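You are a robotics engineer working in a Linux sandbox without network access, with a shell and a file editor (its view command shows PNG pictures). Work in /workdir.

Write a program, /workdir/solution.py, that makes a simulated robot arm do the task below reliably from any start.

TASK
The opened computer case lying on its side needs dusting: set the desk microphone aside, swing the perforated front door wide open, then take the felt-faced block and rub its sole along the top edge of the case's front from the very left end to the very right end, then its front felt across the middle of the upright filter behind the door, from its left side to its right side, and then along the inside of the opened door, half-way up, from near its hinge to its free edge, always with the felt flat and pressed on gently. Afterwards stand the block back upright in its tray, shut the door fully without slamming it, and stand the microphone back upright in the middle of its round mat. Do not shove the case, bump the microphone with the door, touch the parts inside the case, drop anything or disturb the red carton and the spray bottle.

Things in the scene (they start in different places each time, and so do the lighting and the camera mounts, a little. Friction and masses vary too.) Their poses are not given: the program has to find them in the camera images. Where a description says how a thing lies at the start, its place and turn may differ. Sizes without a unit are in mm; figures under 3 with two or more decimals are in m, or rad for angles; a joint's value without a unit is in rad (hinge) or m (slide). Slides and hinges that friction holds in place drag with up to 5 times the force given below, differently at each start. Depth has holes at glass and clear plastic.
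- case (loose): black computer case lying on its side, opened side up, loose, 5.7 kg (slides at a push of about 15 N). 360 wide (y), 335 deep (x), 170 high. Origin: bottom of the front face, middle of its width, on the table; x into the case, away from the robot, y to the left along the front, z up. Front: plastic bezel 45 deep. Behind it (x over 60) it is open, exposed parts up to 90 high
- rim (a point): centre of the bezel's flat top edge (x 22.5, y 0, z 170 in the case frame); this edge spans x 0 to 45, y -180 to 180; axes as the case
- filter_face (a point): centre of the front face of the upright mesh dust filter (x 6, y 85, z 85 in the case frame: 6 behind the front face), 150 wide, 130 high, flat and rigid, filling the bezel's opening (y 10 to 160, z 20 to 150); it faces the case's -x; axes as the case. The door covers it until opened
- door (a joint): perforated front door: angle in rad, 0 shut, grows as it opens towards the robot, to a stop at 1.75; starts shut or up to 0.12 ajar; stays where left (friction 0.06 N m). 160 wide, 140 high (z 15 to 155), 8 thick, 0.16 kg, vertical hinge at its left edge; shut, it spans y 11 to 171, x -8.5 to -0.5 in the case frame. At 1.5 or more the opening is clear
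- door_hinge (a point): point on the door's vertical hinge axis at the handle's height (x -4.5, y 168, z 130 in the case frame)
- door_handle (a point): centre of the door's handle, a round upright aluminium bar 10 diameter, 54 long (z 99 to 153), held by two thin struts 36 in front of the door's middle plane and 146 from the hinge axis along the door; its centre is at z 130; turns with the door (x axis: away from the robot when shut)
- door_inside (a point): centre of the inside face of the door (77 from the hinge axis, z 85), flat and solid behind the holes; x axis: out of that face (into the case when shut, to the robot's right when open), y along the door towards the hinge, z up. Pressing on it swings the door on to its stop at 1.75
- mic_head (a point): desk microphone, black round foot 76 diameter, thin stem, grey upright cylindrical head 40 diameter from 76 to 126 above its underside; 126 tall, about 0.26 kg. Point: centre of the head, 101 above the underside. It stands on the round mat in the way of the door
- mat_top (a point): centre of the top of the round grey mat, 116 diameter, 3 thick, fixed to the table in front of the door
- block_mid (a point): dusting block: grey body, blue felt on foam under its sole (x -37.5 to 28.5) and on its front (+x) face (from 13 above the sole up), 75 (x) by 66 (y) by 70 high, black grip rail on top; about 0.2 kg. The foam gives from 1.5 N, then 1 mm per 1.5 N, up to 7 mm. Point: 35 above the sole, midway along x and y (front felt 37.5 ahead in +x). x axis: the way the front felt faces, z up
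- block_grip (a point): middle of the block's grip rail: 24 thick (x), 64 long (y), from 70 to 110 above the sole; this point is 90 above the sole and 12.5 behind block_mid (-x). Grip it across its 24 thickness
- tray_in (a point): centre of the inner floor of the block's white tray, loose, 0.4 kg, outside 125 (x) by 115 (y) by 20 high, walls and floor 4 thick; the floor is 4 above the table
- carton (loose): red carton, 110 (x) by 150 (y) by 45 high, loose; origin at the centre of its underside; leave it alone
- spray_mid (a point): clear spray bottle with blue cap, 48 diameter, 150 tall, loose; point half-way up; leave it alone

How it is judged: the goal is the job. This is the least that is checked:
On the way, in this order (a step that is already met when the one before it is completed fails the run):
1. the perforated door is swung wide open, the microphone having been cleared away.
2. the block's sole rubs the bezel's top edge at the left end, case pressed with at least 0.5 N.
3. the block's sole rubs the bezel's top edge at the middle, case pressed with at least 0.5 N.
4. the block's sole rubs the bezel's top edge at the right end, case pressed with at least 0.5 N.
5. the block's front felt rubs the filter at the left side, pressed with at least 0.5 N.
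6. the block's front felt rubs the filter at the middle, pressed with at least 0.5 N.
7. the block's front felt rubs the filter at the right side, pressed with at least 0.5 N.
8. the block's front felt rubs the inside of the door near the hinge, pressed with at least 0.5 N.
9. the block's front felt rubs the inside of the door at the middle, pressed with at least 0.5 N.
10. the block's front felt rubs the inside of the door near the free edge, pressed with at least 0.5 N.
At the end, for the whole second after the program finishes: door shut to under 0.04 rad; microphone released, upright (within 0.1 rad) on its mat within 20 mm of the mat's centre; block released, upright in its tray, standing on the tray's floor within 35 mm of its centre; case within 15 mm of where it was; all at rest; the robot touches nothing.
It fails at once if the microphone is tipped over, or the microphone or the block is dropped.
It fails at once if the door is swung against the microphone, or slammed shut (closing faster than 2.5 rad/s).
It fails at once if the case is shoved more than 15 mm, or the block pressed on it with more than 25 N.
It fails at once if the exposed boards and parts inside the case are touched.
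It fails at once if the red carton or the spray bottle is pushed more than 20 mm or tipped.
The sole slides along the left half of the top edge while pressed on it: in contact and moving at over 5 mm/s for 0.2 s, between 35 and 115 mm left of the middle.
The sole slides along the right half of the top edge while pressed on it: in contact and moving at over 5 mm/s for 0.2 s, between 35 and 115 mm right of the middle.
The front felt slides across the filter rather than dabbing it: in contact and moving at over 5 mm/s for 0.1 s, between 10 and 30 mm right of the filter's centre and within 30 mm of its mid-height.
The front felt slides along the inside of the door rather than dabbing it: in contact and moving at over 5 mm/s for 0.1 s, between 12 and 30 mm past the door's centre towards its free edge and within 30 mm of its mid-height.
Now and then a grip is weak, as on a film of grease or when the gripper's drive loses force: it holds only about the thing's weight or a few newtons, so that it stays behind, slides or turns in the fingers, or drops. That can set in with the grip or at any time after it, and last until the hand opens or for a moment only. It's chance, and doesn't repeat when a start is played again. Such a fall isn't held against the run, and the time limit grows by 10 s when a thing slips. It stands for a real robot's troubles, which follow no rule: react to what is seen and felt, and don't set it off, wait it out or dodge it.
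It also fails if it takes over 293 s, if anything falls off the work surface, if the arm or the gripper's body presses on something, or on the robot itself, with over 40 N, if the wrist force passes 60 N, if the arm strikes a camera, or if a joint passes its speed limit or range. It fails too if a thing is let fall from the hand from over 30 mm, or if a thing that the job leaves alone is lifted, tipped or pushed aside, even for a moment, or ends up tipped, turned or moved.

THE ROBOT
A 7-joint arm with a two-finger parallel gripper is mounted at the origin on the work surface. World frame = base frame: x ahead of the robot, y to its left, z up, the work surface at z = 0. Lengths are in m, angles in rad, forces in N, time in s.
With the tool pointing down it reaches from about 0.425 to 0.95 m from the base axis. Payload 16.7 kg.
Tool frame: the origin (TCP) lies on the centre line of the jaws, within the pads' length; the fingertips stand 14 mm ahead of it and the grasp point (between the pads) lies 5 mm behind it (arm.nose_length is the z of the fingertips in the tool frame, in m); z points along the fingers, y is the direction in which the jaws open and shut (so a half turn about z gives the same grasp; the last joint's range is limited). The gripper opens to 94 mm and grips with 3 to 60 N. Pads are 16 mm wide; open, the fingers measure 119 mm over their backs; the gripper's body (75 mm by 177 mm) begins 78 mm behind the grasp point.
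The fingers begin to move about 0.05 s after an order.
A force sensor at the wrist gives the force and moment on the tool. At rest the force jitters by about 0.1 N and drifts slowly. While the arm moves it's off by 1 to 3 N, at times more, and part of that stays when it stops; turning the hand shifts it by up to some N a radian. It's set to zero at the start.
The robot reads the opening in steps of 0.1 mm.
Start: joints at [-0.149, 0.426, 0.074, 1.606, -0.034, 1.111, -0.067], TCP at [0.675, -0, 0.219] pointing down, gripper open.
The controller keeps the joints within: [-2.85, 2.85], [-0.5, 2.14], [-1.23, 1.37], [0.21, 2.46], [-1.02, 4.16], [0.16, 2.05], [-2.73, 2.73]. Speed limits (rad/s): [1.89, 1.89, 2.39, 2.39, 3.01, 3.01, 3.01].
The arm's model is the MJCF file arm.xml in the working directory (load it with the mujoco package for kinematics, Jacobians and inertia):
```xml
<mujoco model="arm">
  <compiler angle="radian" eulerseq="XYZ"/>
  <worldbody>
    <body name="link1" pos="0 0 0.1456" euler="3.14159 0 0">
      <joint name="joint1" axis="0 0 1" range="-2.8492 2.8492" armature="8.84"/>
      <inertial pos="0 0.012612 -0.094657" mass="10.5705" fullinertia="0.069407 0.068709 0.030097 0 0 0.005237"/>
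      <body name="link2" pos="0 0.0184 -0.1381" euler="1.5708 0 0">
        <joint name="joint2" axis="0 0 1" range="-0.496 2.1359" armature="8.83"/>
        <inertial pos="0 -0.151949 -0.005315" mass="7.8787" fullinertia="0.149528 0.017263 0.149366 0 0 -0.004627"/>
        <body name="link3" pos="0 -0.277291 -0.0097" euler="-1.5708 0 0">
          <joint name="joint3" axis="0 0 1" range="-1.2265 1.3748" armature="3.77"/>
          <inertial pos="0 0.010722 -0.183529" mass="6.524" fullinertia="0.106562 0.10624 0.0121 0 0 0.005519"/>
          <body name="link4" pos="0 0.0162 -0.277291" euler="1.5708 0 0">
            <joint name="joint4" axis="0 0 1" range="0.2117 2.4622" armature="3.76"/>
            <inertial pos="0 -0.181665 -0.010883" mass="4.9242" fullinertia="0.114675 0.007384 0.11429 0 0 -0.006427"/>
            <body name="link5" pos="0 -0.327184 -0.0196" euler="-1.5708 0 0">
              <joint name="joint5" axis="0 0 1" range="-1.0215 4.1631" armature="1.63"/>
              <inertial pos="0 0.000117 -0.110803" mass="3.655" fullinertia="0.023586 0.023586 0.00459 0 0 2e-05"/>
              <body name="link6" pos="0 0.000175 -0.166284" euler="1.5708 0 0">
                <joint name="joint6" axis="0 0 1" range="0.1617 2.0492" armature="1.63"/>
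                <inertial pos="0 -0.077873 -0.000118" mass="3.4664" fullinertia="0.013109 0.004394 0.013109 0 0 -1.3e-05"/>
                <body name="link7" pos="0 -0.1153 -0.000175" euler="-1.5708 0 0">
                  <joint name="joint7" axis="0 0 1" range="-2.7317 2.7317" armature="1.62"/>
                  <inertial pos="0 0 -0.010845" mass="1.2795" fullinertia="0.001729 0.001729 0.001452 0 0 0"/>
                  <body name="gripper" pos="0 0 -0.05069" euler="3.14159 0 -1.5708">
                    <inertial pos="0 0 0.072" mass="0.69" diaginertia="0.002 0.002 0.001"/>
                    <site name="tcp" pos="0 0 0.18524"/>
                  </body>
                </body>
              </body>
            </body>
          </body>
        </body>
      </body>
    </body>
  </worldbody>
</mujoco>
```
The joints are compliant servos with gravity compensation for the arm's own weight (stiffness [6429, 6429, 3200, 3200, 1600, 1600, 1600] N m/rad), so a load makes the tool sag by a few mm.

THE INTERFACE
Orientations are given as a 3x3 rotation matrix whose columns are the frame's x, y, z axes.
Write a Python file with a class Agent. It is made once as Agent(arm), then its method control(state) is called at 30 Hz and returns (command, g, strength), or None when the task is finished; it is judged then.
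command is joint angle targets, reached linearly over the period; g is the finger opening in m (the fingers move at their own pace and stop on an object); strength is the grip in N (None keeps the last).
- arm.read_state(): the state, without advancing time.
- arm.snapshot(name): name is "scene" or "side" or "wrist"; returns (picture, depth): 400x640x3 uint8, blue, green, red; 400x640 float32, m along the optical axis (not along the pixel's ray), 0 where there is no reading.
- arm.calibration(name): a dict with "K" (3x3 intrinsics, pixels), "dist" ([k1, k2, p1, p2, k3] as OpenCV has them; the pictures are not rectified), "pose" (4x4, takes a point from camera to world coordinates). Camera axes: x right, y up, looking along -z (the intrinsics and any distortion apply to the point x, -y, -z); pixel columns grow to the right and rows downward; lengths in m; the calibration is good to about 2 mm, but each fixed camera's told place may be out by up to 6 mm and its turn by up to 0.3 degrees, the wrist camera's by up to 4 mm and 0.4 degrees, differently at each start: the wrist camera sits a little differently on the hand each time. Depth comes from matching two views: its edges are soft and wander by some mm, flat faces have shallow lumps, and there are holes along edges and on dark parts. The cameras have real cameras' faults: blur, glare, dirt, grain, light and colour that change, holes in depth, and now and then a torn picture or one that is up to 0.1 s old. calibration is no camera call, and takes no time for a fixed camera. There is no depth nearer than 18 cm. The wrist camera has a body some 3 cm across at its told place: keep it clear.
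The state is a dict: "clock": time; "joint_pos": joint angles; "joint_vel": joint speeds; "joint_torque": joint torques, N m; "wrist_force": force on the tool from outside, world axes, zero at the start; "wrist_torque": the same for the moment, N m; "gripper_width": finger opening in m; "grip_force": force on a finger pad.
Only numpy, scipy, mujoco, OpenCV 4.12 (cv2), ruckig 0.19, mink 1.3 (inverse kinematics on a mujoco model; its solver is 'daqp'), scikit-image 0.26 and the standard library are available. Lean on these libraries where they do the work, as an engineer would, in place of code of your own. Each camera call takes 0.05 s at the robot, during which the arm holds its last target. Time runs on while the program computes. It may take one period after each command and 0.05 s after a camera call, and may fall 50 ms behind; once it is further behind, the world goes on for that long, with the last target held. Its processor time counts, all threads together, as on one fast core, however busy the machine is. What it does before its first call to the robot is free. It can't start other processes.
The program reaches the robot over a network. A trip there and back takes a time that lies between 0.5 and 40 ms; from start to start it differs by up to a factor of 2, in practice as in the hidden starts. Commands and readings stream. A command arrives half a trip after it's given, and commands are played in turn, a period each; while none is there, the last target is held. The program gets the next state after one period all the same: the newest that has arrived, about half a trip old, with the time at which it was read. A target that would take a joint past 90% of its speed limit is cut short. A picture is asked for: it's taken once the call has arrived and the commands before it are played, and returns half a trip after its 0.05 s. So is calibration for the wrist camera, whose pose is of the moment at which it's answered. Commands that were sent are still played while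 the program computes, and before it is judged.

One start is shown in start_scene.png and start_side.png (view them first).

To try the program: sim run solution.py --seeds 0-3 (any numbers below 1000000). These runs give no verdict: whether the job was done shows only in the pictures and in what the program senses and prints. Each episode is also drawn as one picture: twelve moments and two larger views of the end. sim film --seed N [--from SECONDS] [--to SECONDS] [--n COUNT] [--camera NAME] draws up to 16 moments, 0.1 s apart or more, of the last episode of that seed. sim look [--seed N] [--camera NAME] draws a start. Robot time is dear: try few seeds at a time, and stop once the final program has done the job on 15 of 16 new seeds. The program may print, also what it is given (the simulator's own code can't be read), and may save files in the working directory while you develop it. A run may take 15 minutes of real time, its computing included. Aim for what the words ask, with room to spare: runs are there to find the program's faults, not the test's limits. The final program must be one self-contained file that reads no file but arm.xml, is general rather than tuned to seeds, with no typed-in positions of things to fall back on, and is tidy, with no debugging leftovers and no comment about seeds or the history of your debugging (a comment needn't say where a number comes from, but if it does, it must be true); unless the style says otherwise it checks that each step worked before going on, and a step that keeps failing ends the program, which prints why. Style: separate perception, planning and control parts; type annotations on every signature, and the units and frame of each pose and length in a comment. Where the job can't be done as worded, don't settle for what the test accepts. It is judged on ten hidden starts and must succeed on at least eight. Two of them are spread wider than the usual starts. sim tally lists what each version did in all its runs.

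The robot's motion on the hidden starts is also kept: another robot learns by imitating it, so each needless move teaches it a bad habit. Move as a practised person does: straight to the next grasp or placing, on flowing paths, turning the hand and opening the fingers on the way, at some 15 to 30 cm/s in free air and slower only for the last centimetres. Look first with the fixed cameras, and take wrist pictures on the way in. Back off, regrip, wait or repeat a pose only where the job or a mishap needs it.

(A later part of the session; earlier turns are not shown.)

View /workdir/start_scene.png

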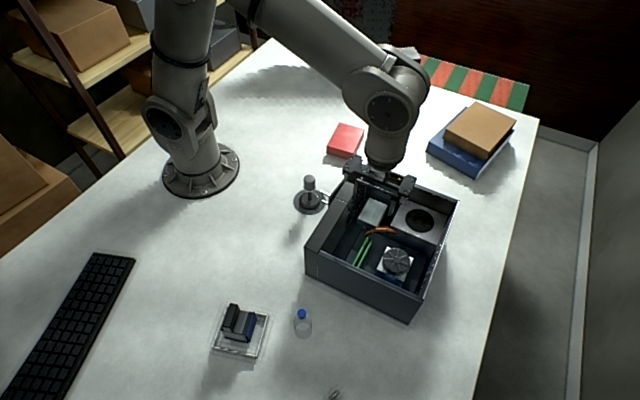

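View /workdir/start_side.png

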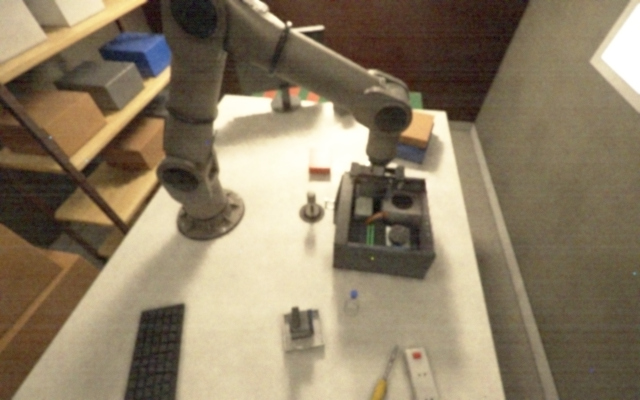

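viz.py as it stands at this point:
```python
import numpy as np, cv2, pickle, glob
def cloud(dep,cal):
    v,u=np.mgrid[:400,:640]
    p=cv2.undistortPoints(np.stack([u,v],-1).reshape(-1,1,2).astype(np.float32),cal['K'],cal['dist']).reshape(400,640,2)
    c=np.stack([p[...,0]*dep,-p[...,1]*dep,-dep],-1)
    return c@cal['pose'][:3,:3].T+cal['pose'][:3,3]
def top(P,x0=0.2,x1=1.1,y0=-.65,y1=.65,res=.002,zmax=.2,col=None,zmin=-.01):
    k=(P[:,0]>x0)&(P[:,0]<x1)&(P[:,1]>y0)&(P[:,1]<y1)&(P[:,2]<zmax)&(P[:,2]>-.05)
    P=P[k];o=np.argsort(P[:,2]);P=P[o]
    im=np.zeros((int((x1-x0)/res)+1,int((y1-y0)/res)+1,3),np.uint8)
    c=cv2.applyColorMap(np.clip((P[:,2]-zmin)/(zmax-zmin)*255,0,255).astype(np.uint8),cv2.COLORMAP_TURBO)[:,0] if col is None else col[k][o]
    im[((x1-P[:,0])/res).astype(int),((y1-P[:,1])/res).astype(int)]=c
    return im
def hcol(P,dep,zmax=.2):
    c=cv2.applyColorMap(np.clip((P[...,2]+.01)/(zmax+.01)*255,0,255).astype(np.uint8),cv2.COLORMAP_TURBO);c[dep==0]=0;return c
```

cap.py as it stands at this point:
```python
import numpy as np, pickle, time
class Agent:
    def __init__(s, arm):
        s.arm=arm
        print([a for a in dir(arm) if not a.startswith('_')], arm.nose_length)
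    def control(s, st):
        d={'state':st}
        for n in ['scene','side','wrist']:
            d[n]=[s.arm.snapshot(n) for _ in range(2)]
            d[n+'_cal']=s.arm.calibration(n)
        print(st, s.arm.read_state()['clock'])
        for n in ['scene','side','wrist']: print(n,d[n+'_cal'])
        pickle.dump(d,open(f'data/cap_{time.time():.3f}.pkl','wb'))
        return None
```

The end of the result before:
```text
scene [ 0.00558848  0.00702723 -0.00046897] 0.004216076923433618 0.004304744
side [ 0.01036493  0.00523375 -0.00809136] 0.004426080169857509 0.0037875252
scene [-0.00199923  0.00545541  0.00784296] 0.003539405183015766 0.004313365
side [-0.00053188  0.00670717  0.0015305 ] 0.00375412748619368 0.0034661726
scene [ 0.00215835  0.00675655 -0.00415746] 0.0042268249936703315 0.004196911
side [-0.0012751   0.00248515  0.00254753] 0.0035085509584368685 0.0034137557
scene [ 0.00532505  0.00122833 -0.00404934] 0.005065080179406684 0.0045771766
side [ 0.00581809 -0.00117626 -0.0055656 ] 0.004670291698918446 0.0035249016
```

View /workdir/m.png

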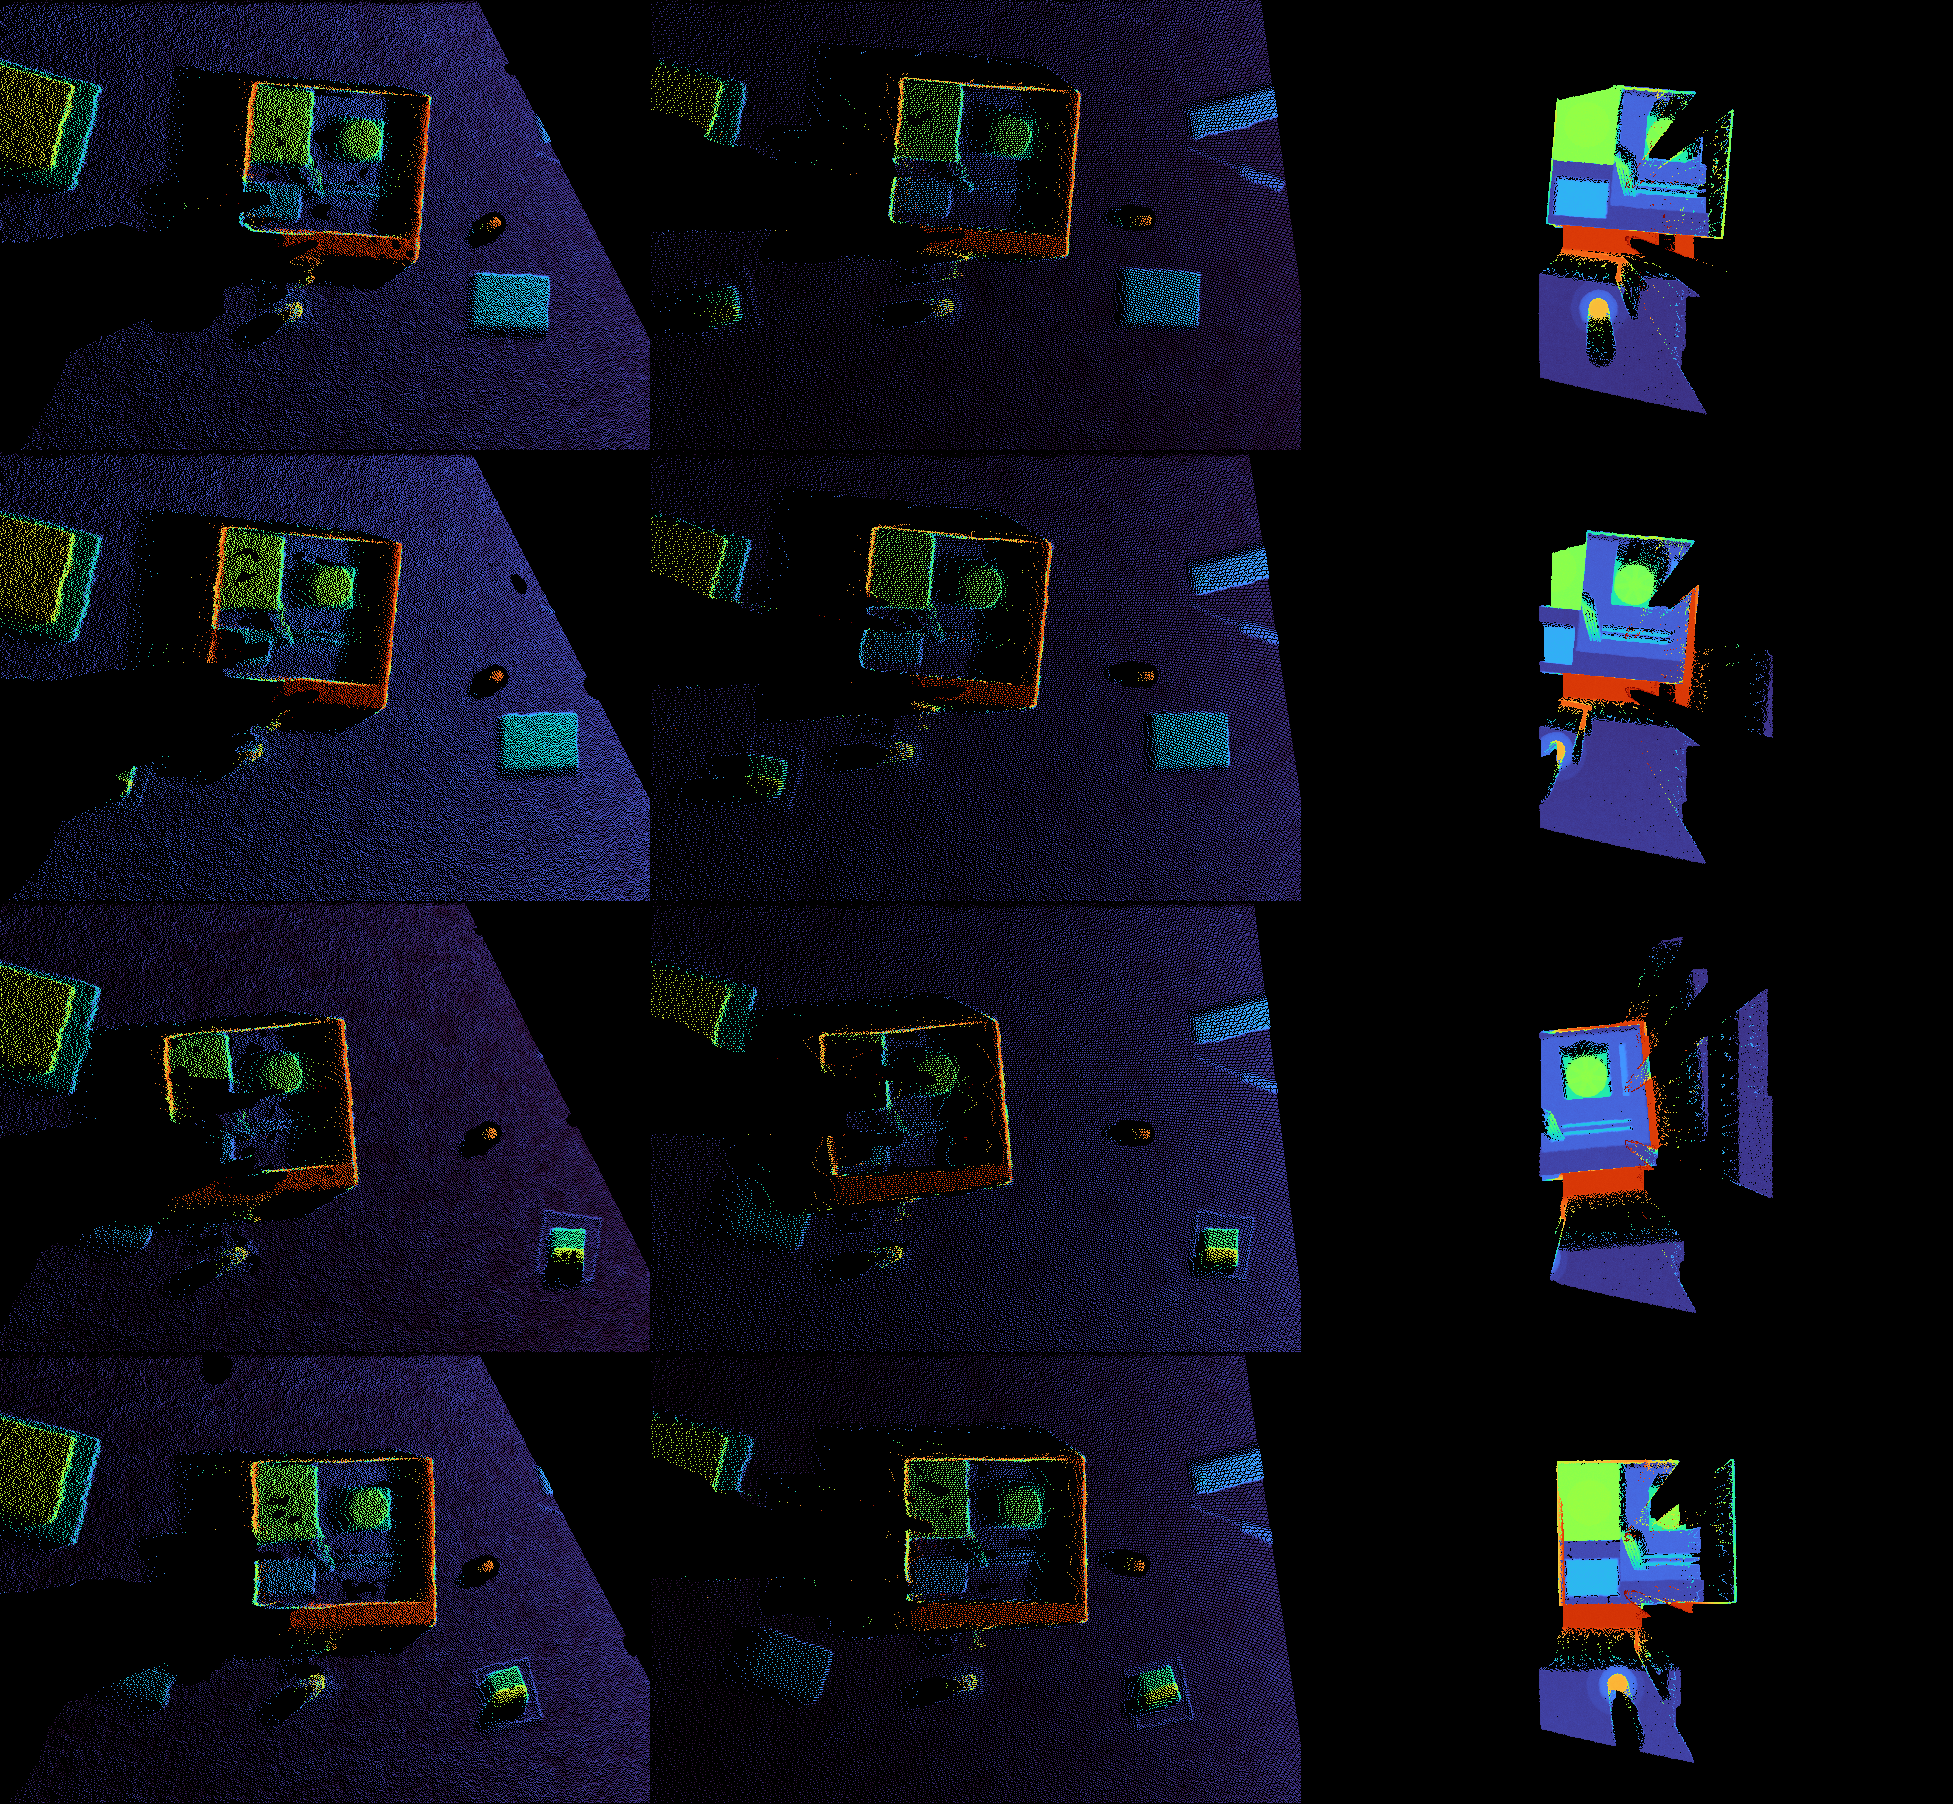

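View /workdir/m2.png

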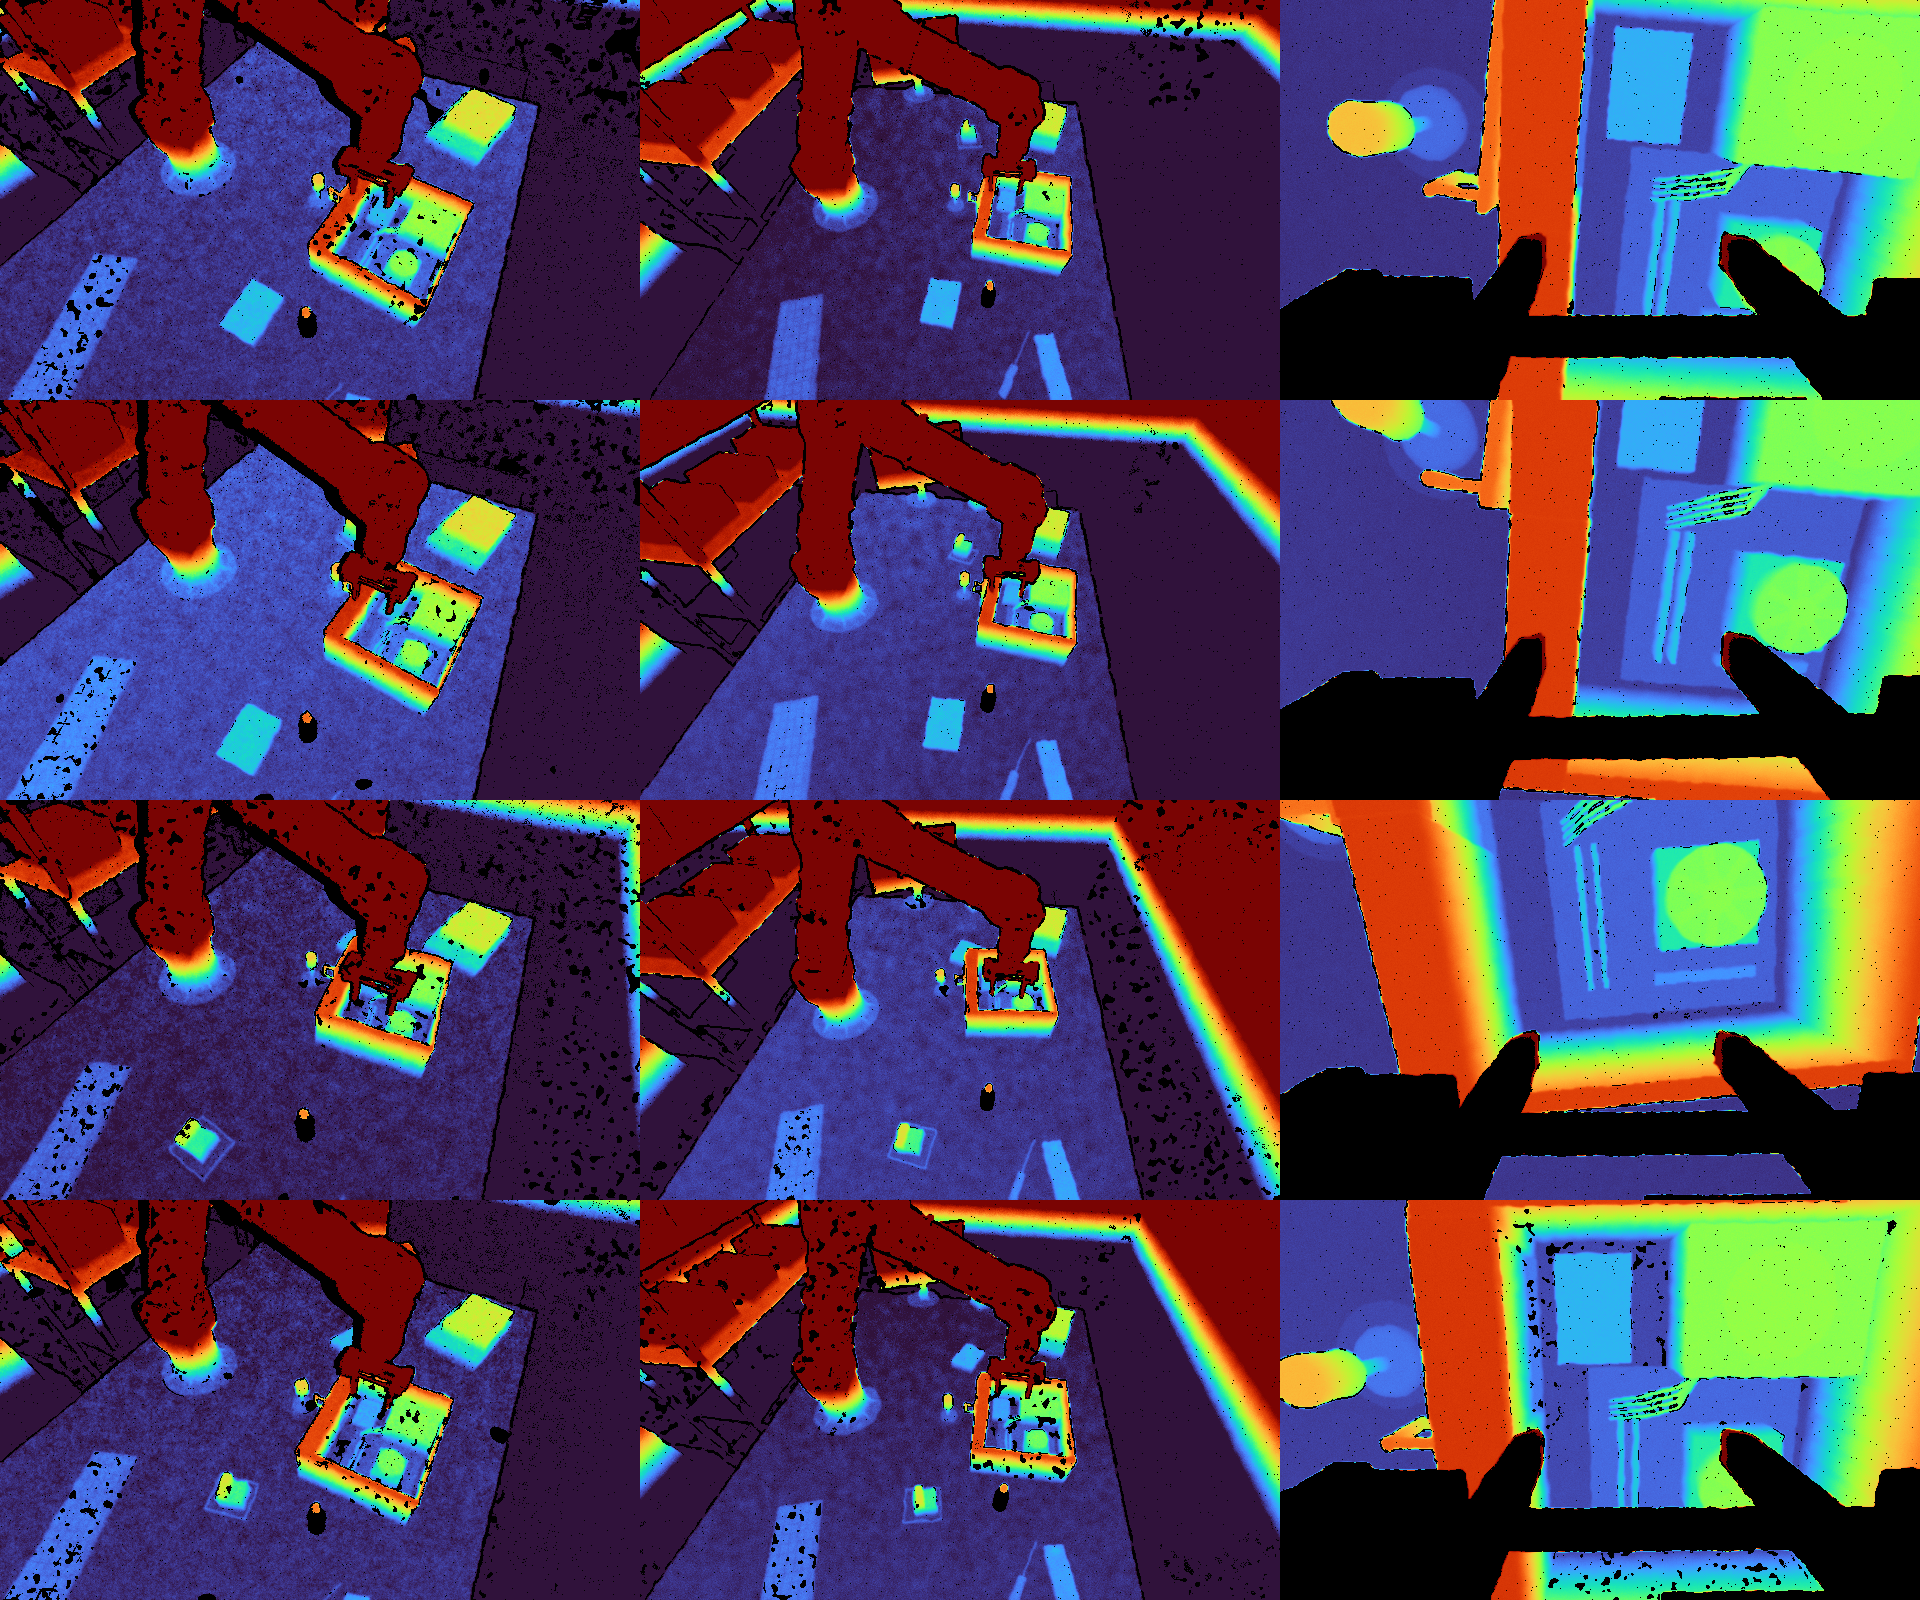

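```bash
cd /workdir; cat > t1.py <<'E'
from viz import *
import mujoco
np.set_printoptions(precision=4,suppress=True,linewidth=150)
m=mujoco.MjModel.from_xml_path('arm.xml');D=mujoco.MjData(m)
ims=[]
for f in sorted(glob.glob('data/cap*')):
    d=pickle.load(open(f,'rb'))
    D.qpos[:]=d['state']['joint_pos'];mujoco.mj_kinematics(m,D);T=np.eye(4);T[:3,:3]=D.site_xmat[0].reshape(3,3);T[:3,3]=D.site_xpos[0]
    if not ims: print(T, np.linalg.inv(T)@d['wrist_cal']['pose'])
    for j in range(2):
        dep=d['wrist'][j][1];P=cloud(dep,d['wrist_cal']);
        k=(dep>0)&(abs(P[...,2])<.008)&(P[...,0]<.57);Q=P[k]
        if len(Q)>100:
            A=np.c_[Q[:,:2]-Q[:,:2].mean(0),np.ones(len(Q))];c=np.linalg.lstsq(A,Q[:,2])[0];print('table',c,(Q[:,2]-A@c).std())
        k=(dep>0)&(abs(P[...,2]-.17)<.006);Q=P[k];print('rim',np.median(Q[:,2]))
        L=(P[dep>0]-T[:3,3])@T[:3,:3]
        for s in (1,-1):
            k=(L[:,2]<.018)&(abs(L[:,0])<.02)&(abs(L[:,1]*s-.052)<.02);Q=L[k]
            print('  finger',len(Q),np.percentile(Q,[5,50,95],axis=0).T.ravel()*1000)
    im=d['wrist'][0][0][200:330,190:520];dd=cv2.applyColorMap(np.clip((dep[200:330,190:520]-.175)/.03*255,0,255).astype(np.uint8),cv2.COLORMAP_TURBO)
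    ims.append(cv2.resize(np.hstack([im,dd]),None,fx=2.5,fy=2.5,interpolation=0))
cv2.imwrite('m.png',np.vstack(ims))
cv2.imwrite('m2.png',np.vstack([np.hstack([pickle.load(open(f,'rb'))['wrist'][0][0] for f in sorted(glob.glob('data/cap*'))[i:i+2]]) for i in (0,2)]))
E
python t1.py
```

View /workdir/m.png

View /workdir/m2.png

```text
[[ 0.      1.     -0.0013  0.6746]
 [ 1.     -0.     -0.0001 -0.    ]
 [-0.0001 -0.0013 -1.      0.2188]
 [ 0.      0.      0.      1.    ]] [[-0.0004  0.9716  0.2366  0.0677]
 [ 1.      0.0002  0.0007 -0.0173]
 [ 0.0007  0.2366 -0.9716 -0.165 ]
 [ 0.      0.      0.      1.    ]]
table [ 0.007   0.     -0.0005] 0.0012461500781336737
rim 0.1693615643735425
  finger 267 [-12.145   -0.881    5.4672  46.8054  47.7069  58.5071   2.8888   7.8653  14.8777]
  finger 205 [-13.1907   2.2909   5.902  -60.9245 -47.526  -46.3511   3.2818   8.7083  16.2282]
table [ 0.0068 -0.0001 -0.0004] 0.0012447732250498496
rim 0.16936044044536042
  finger 264 [-11.1001  -0.1826   5.6547  46.6295  47.4967  56.2548   2.9796   7.8243  14.1313]
  finger 205 [-12.3812   2.5479   6.0915 -62.3785 -47.5491 -46.1288   3.5674   8.2787  16.1413]
table [-0.0034  0.0011  0.0006] 0.0011110667801356151
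rim 0.16985822238188691
  finger 271 [-11.5249  -0.3013   6.4493  47.3477  48.2404  59.1533   3.3845   8.2165  15.2549]
  finger 175 [-14.5748   0.1435   6.171  -64.5929 -47.4343 -46.3641   3.0273   8.579   16.5586]
table [-0.0033  0.0012  0.0006] 0.0011196044899540627
rim 0.16985543136711384
  finger 268 [-13.2059  -1.1873   6.3232  47.6239  48.2528  57.9376   2.9796   7.8162  15.4175]
  finger 183 [-12.4393   1.3918   6.2661 -63.8576 -47.6117 -46.4204   3.7502   8.414   16.5962]
table [0.0096 0.0049 0.001 ] 0.001200120824836688
rim 0.16990932891693794
  finger 253 [-10.0601   0.3685   6.7923  43.2883  44.3133  55.4127   3.9447   8.1404  13.9934]
  finger 164 [-13.0375   3.608    7.1815 -60.3084 -51.1224 -50.0326   3.1688   7.8902  15.9014]
table [0.0096 0.0049 0.001 ] 0.0011933600148541607
rim 0.1698863951720776
  finger 251 [-9.3343  0.0457  6.94   43.7168 44.3211 52.9842  3.449   8.1247 16.0513]
  finger 159 [-10.7515   2.7591   6.8603 -62.654  -51.1295 -50.0848   4.4015   7.6338  14.8242]
table [ 0.0042 -0.0036  0.0031] 0.001204122705040139
rim 0.17187585567582234
  finger 203 [-9.7114  0.6948  8.5111 46.0495 46.8386 60.7368  3.2229  7.832  16.3052]
  finger 99 [-15.4107   3.0296   8.677  -67.5059 -49.1241 -47.2999   2.6877   8.2895  16.2221]
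table [ 0.0045 -0.0038  0.0031] 0.001191085195119241
rim 0.1718876259387747
  finger 210 [-10.0865   1.0024   8.356   46.2569  46.9021  56.6131   3.4327   7.6421  15.0274]
  finger 106 [ -9.878    4.6789   8.74   -65.2844 -48.772  -47.1114   4.7619   8.0068  17.2497]
```

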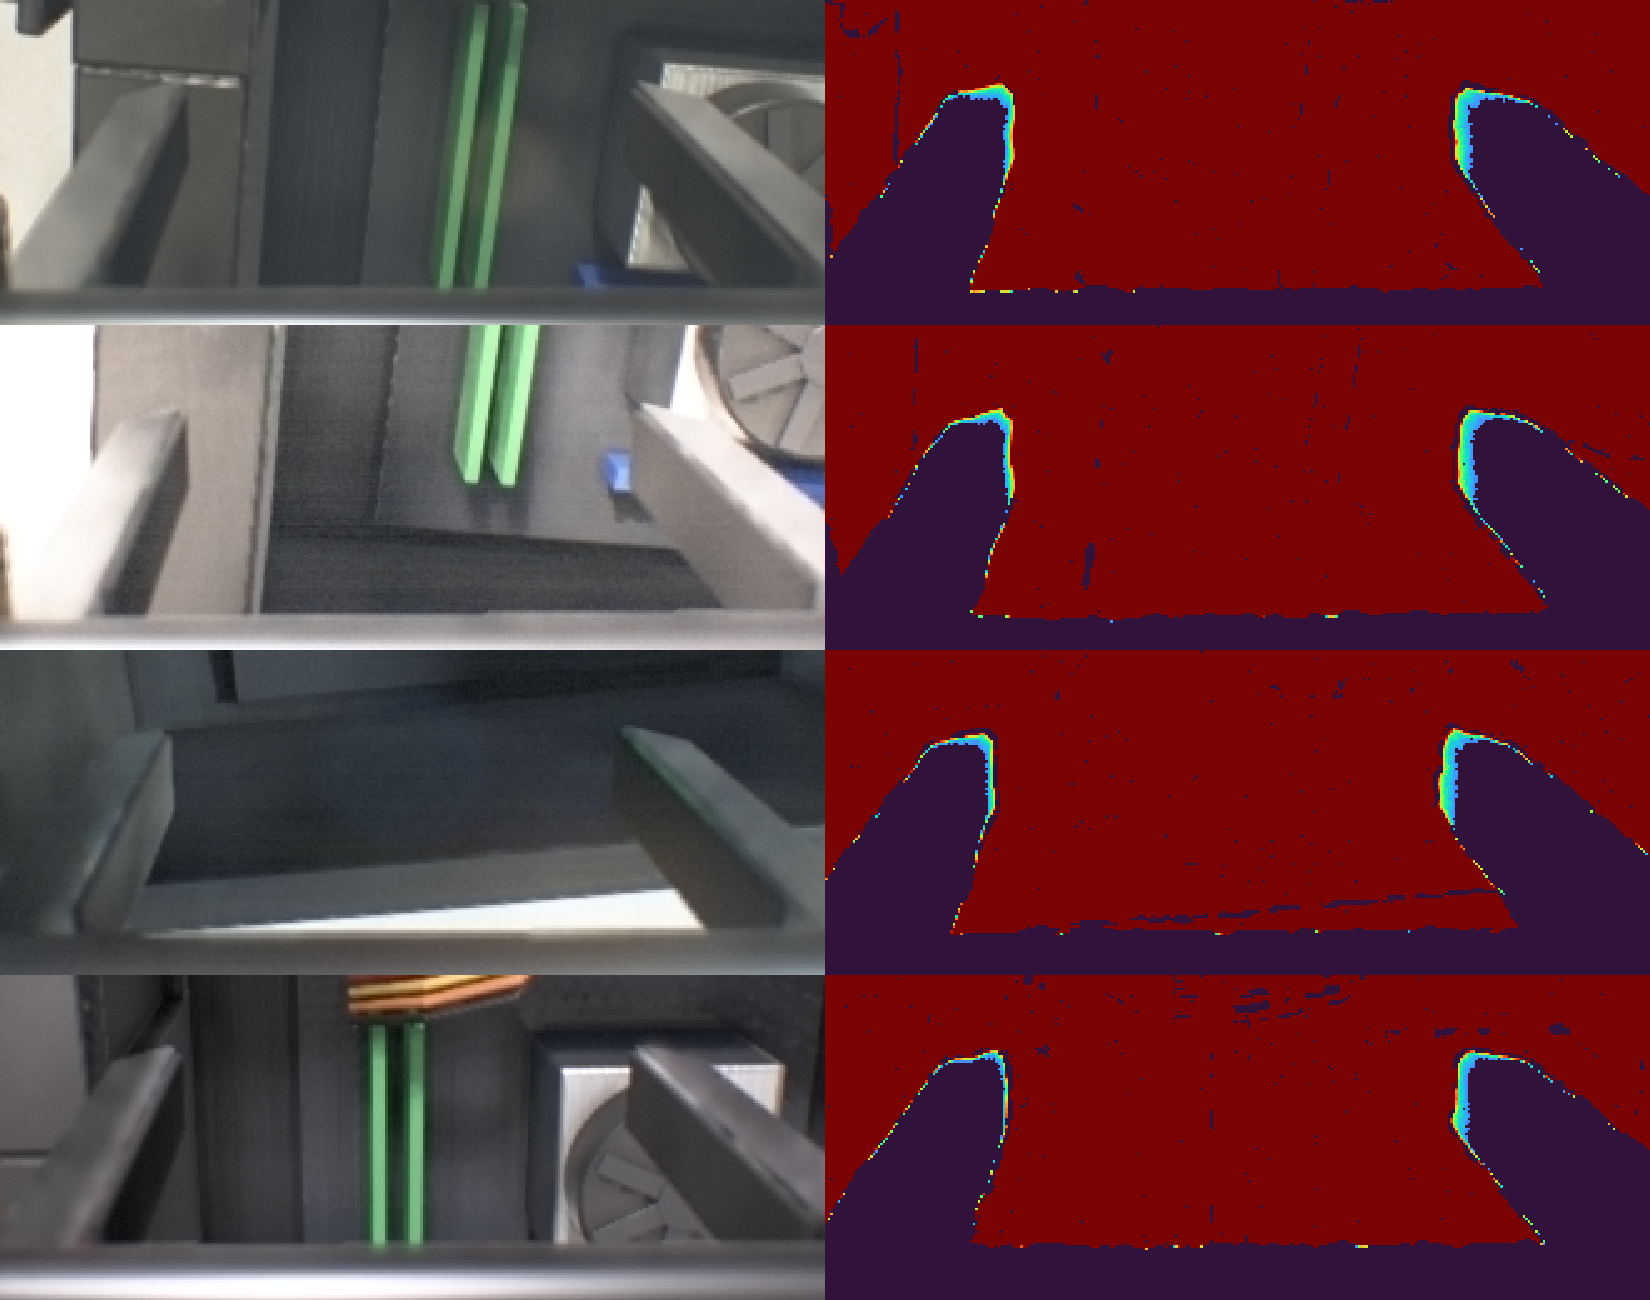

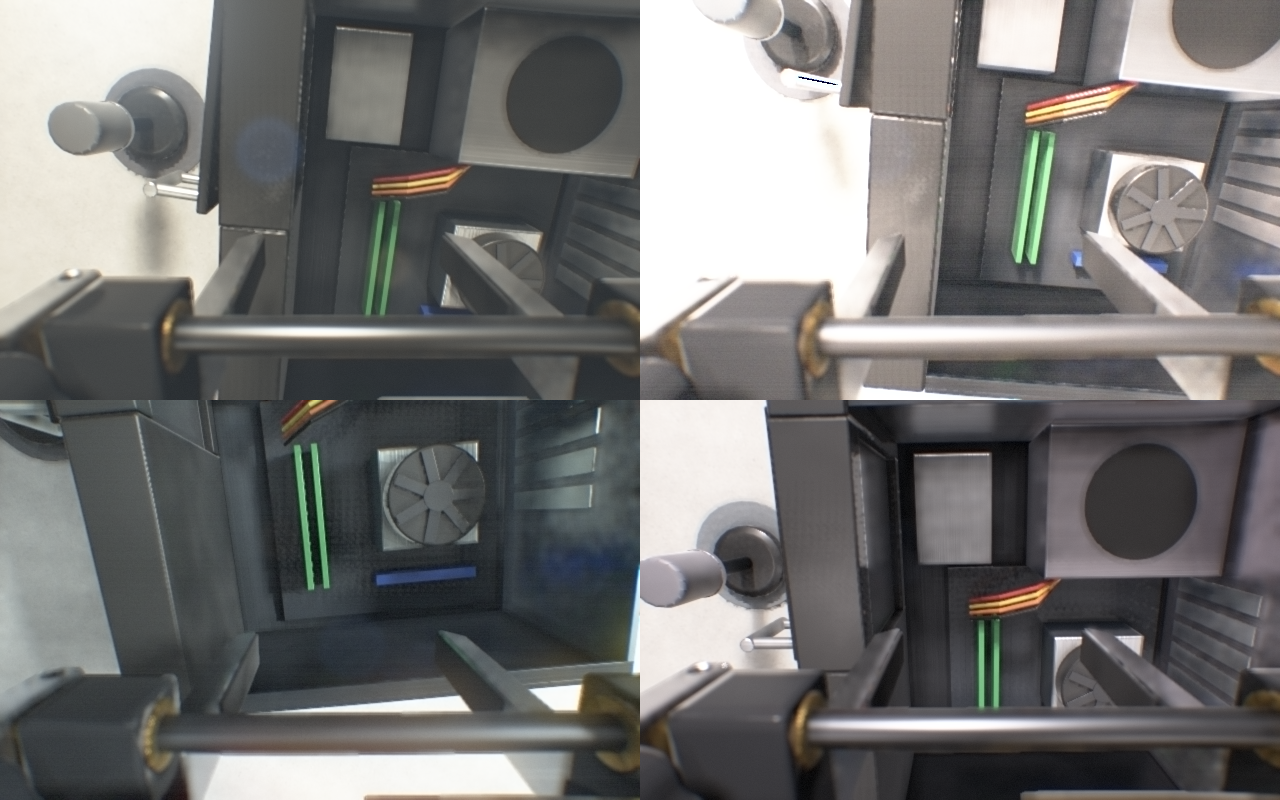

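```bash
cd /workdir; mkdir -p src; cat > src/a_head.py <<'E'
"""Dust an opened computer case with a felt-faced block.

The file has four parts: perception (pictures to poses), planning (poses to paths),
control (paths to joint targets, guarded by touch) and the job that strings them together.

Units are m, rad, N and s throughout. The world frame is the robot's base frame, with the
table at z = 0. A *hand pose* is the array [x, y, z, yaw] of the TCP in the world with the
fingers pointing down; the jaws open along the heading `yaw` and the wrist camera is on its left.
"""
from __future__ import annotations

from dataclasses import dataclass
from typing import Any, Callable, Generator, Iterator, Optional, Sequence

import cv2
import mink
import mujoco
import numpy as np
from scipy import ndimage, optimize, signal
from scipy.spatial.transform import Rotation

cv2.setNumThreads(1)

Array = np.ndarray
Command = tuple[Array, float, float]  # joint targets (rad), finger opening (m), grip (N)
Steps = Generator[Command, None, Any]  # an action: yields one command per period

PERIOD = 1 / 30  # s

# Case, in m in the case frame (origin under the middle of the front face, x inwards, y left).
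CASE_DEPTH, CASE_HALF_WIDTH, CASE_HEIGHT = 0.335, 0.180, 0.170
BEZEL_DEPTH = 0.045
FILTER_CENTRE = np.array([0.006, 0.085, 0.085])
FILTER_HALF_WIDTH = 0.075
HINGE = np.array([-0.0045, 0.168])

# Door, in m in the door frame (origin under the hinge, axes as the case's when shut).
DOOR_LENGTH, DOOR_HALF_THICKNESS, DOOR_TOP, DOOR_MID_HEIGHT = 0.157, 0.004, 0.155, 0.085
HANDLE = np.array([-0.036, -0.146, 0.130])
HANDLE_DIAMETER, HANDLE_TOP = 0.010, 0.153
DOOR_STOP = 1.75  # rad

# Microphone and mat, in m; heights above the thing's underside.
MIC_HEIGHT, MIC_HEAD_RADIUS, MIC_FOOT_RADIUS = 0.126, 0.020, 0.038
MAT_RADIUS, MAT_THICKNESS = 0.058, 0.003

# Block, in m in the block frame (origin under block_mid, in the sole; x towards the front felt).
BLOCK_HALF_LENGTH, BLOCK_HALF_WIDTH, BLOCK_HEIGHT = 0.0375, 0.033, 0.070
RAIL_X, RAIL_THICKNESS, RAIL_LENGTH, RAIL_TOP = -0.0125, 0.024, 0.064, 0.110
SOLE_CENTRE_X = -0.0045

# Tray, in m in its own frame (origin under its centre).
TRAY_HALF_SIZE = np.array([0.0625, 0.0575])
TRAY_HEIGHT, TRAY_WALL = 0.020, 0.004

# Hand, in m in the tool frame.
FINGERTIP_Z, PAD_HALF_WIDTH, FULL_OPENING = 0.014, 0.008, 0.094


class StepFailed(Exception):
    """A step of the job cannot be completed; the text says why."""


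@dataclass(frozen=True)
class Frame:
    """An upright frame: origin x, y, z (m) and heading yaw (rad), all in the world frame."""

    x: float
    y: float
    yaw: float = 0.0
    z: float = 0.0

    @property
    def origin(self) -> Array:
        return np.array([self.x, self.y, self.z])

    @property
    def axes(self) -> Array:
        cos, sin = np.cos(self.yaw), np.sin(self.yaw)
        return np.array([[cos, -sin, 0.0], [sin, cos, 0.0], [0.0, 0.0, 1.0]])

    def to_world(self, points: Sequence[float] | Array) -> Array:
        """Points (m) from this frame to the world frame."""
        return np.asarray(points) @ self.axes.T + self.origin

    def to_local(self, points: Sequence[float] | Array) -> Array:
        """Points (m) from the world frame to this frame."""
        return (np.asarray(points) - self.origin) @ self.axes

    def child(self, x: float = 0.0, y: float = 0.0, yaw: float = 0.0, z: float = 0.0) -> Frame:
        """The frame at x, y, z (m) and yaw (rad) in this one."""
        world = self.to_world([x, y, z])
        return Frame(world[0], world[1], self.yaw + yaw, world[2])

    def hand(self, x: float, y: float, z: float, yaw: float = 0.0) -> Array:
        """The hand pose (world) with the TCP at x, y, z (m) and heading yaw (rad) in this frame."""
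        return np.append(self.to_world([x, y, z]), self.yaw + yaw)


def door_frame(case: Frame, angle: float) -> Frame:
    """The door's frame (world) when it stands open by `angle` (rad)."""
    return case.child(HINGE[0], HINGE[1], -angle)


def wrap(angle: float, period: float = 2 * np.pi) -> float:
    """The angle (rad) brought to within half a period of zero."""
    return (angle + period / 2) % period - period / 2


def between(values: Array, low: float, high: float) -> Array:
    return (values > low) & (values < high)


E
cat > coarse.py <<'E'
exec(open('src/a_head.py').read())
from viz import *
import time
def clean(dep,cal,step):
    k=np.ones((3,3),np.uint8)
    rng=cv2.dilate(dep,k)-cv2.erode(np.where(dep>0,dep,9).astype(np.float32),k)
    P=cloud(dep,cal)[(dep>0)&(rng<step*dep)]
    return P
for f in sorted(glob.glob('data/cap*')):
    d=pickle.load(open(f,'rb'))
    ims=[top(clean(d[n][0][1],d[n+'_cal'],.025)) for n in ('scene','side')]
    cv2.imwrite('m.png',np.hstack(ims));break
E
cat > cap2.py <<'E'
import numpy as np, pickle, time
class Agent:
    def __init__(s, arm): s.arm=arm
    def control(s, st):
        d={'state':st}
        for n in ['scene','side','wrist']:
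            d[n]=[s.arm.snapshot(n)]
            d[n+'_cal']=s.arm.calibration(n)
        pickle.dump(d,open(f'data/cap_{time.time():.3f}.pkl','wb'))
        return None
E
sim run cap2.py --seeds 4-23 | grep -c ran; python -c "
from viz import *
ims=[]
for f in sorted(glob.glob('data/cap*')):
    d=pickle.load(open(f,'rb'));ims.append(top(np.vstack([cloud(d[n][0][1],d[n+'_cal'])[d[n][0][1]>0] for n in ('scene','side')]),res=.0028))
cv2.imwrite('m.png',np.vstack([np.hstack(ims[i:i+4]) for i in range(0,24,4)]))
"
```

View /workdir/m.png

```text
20
```

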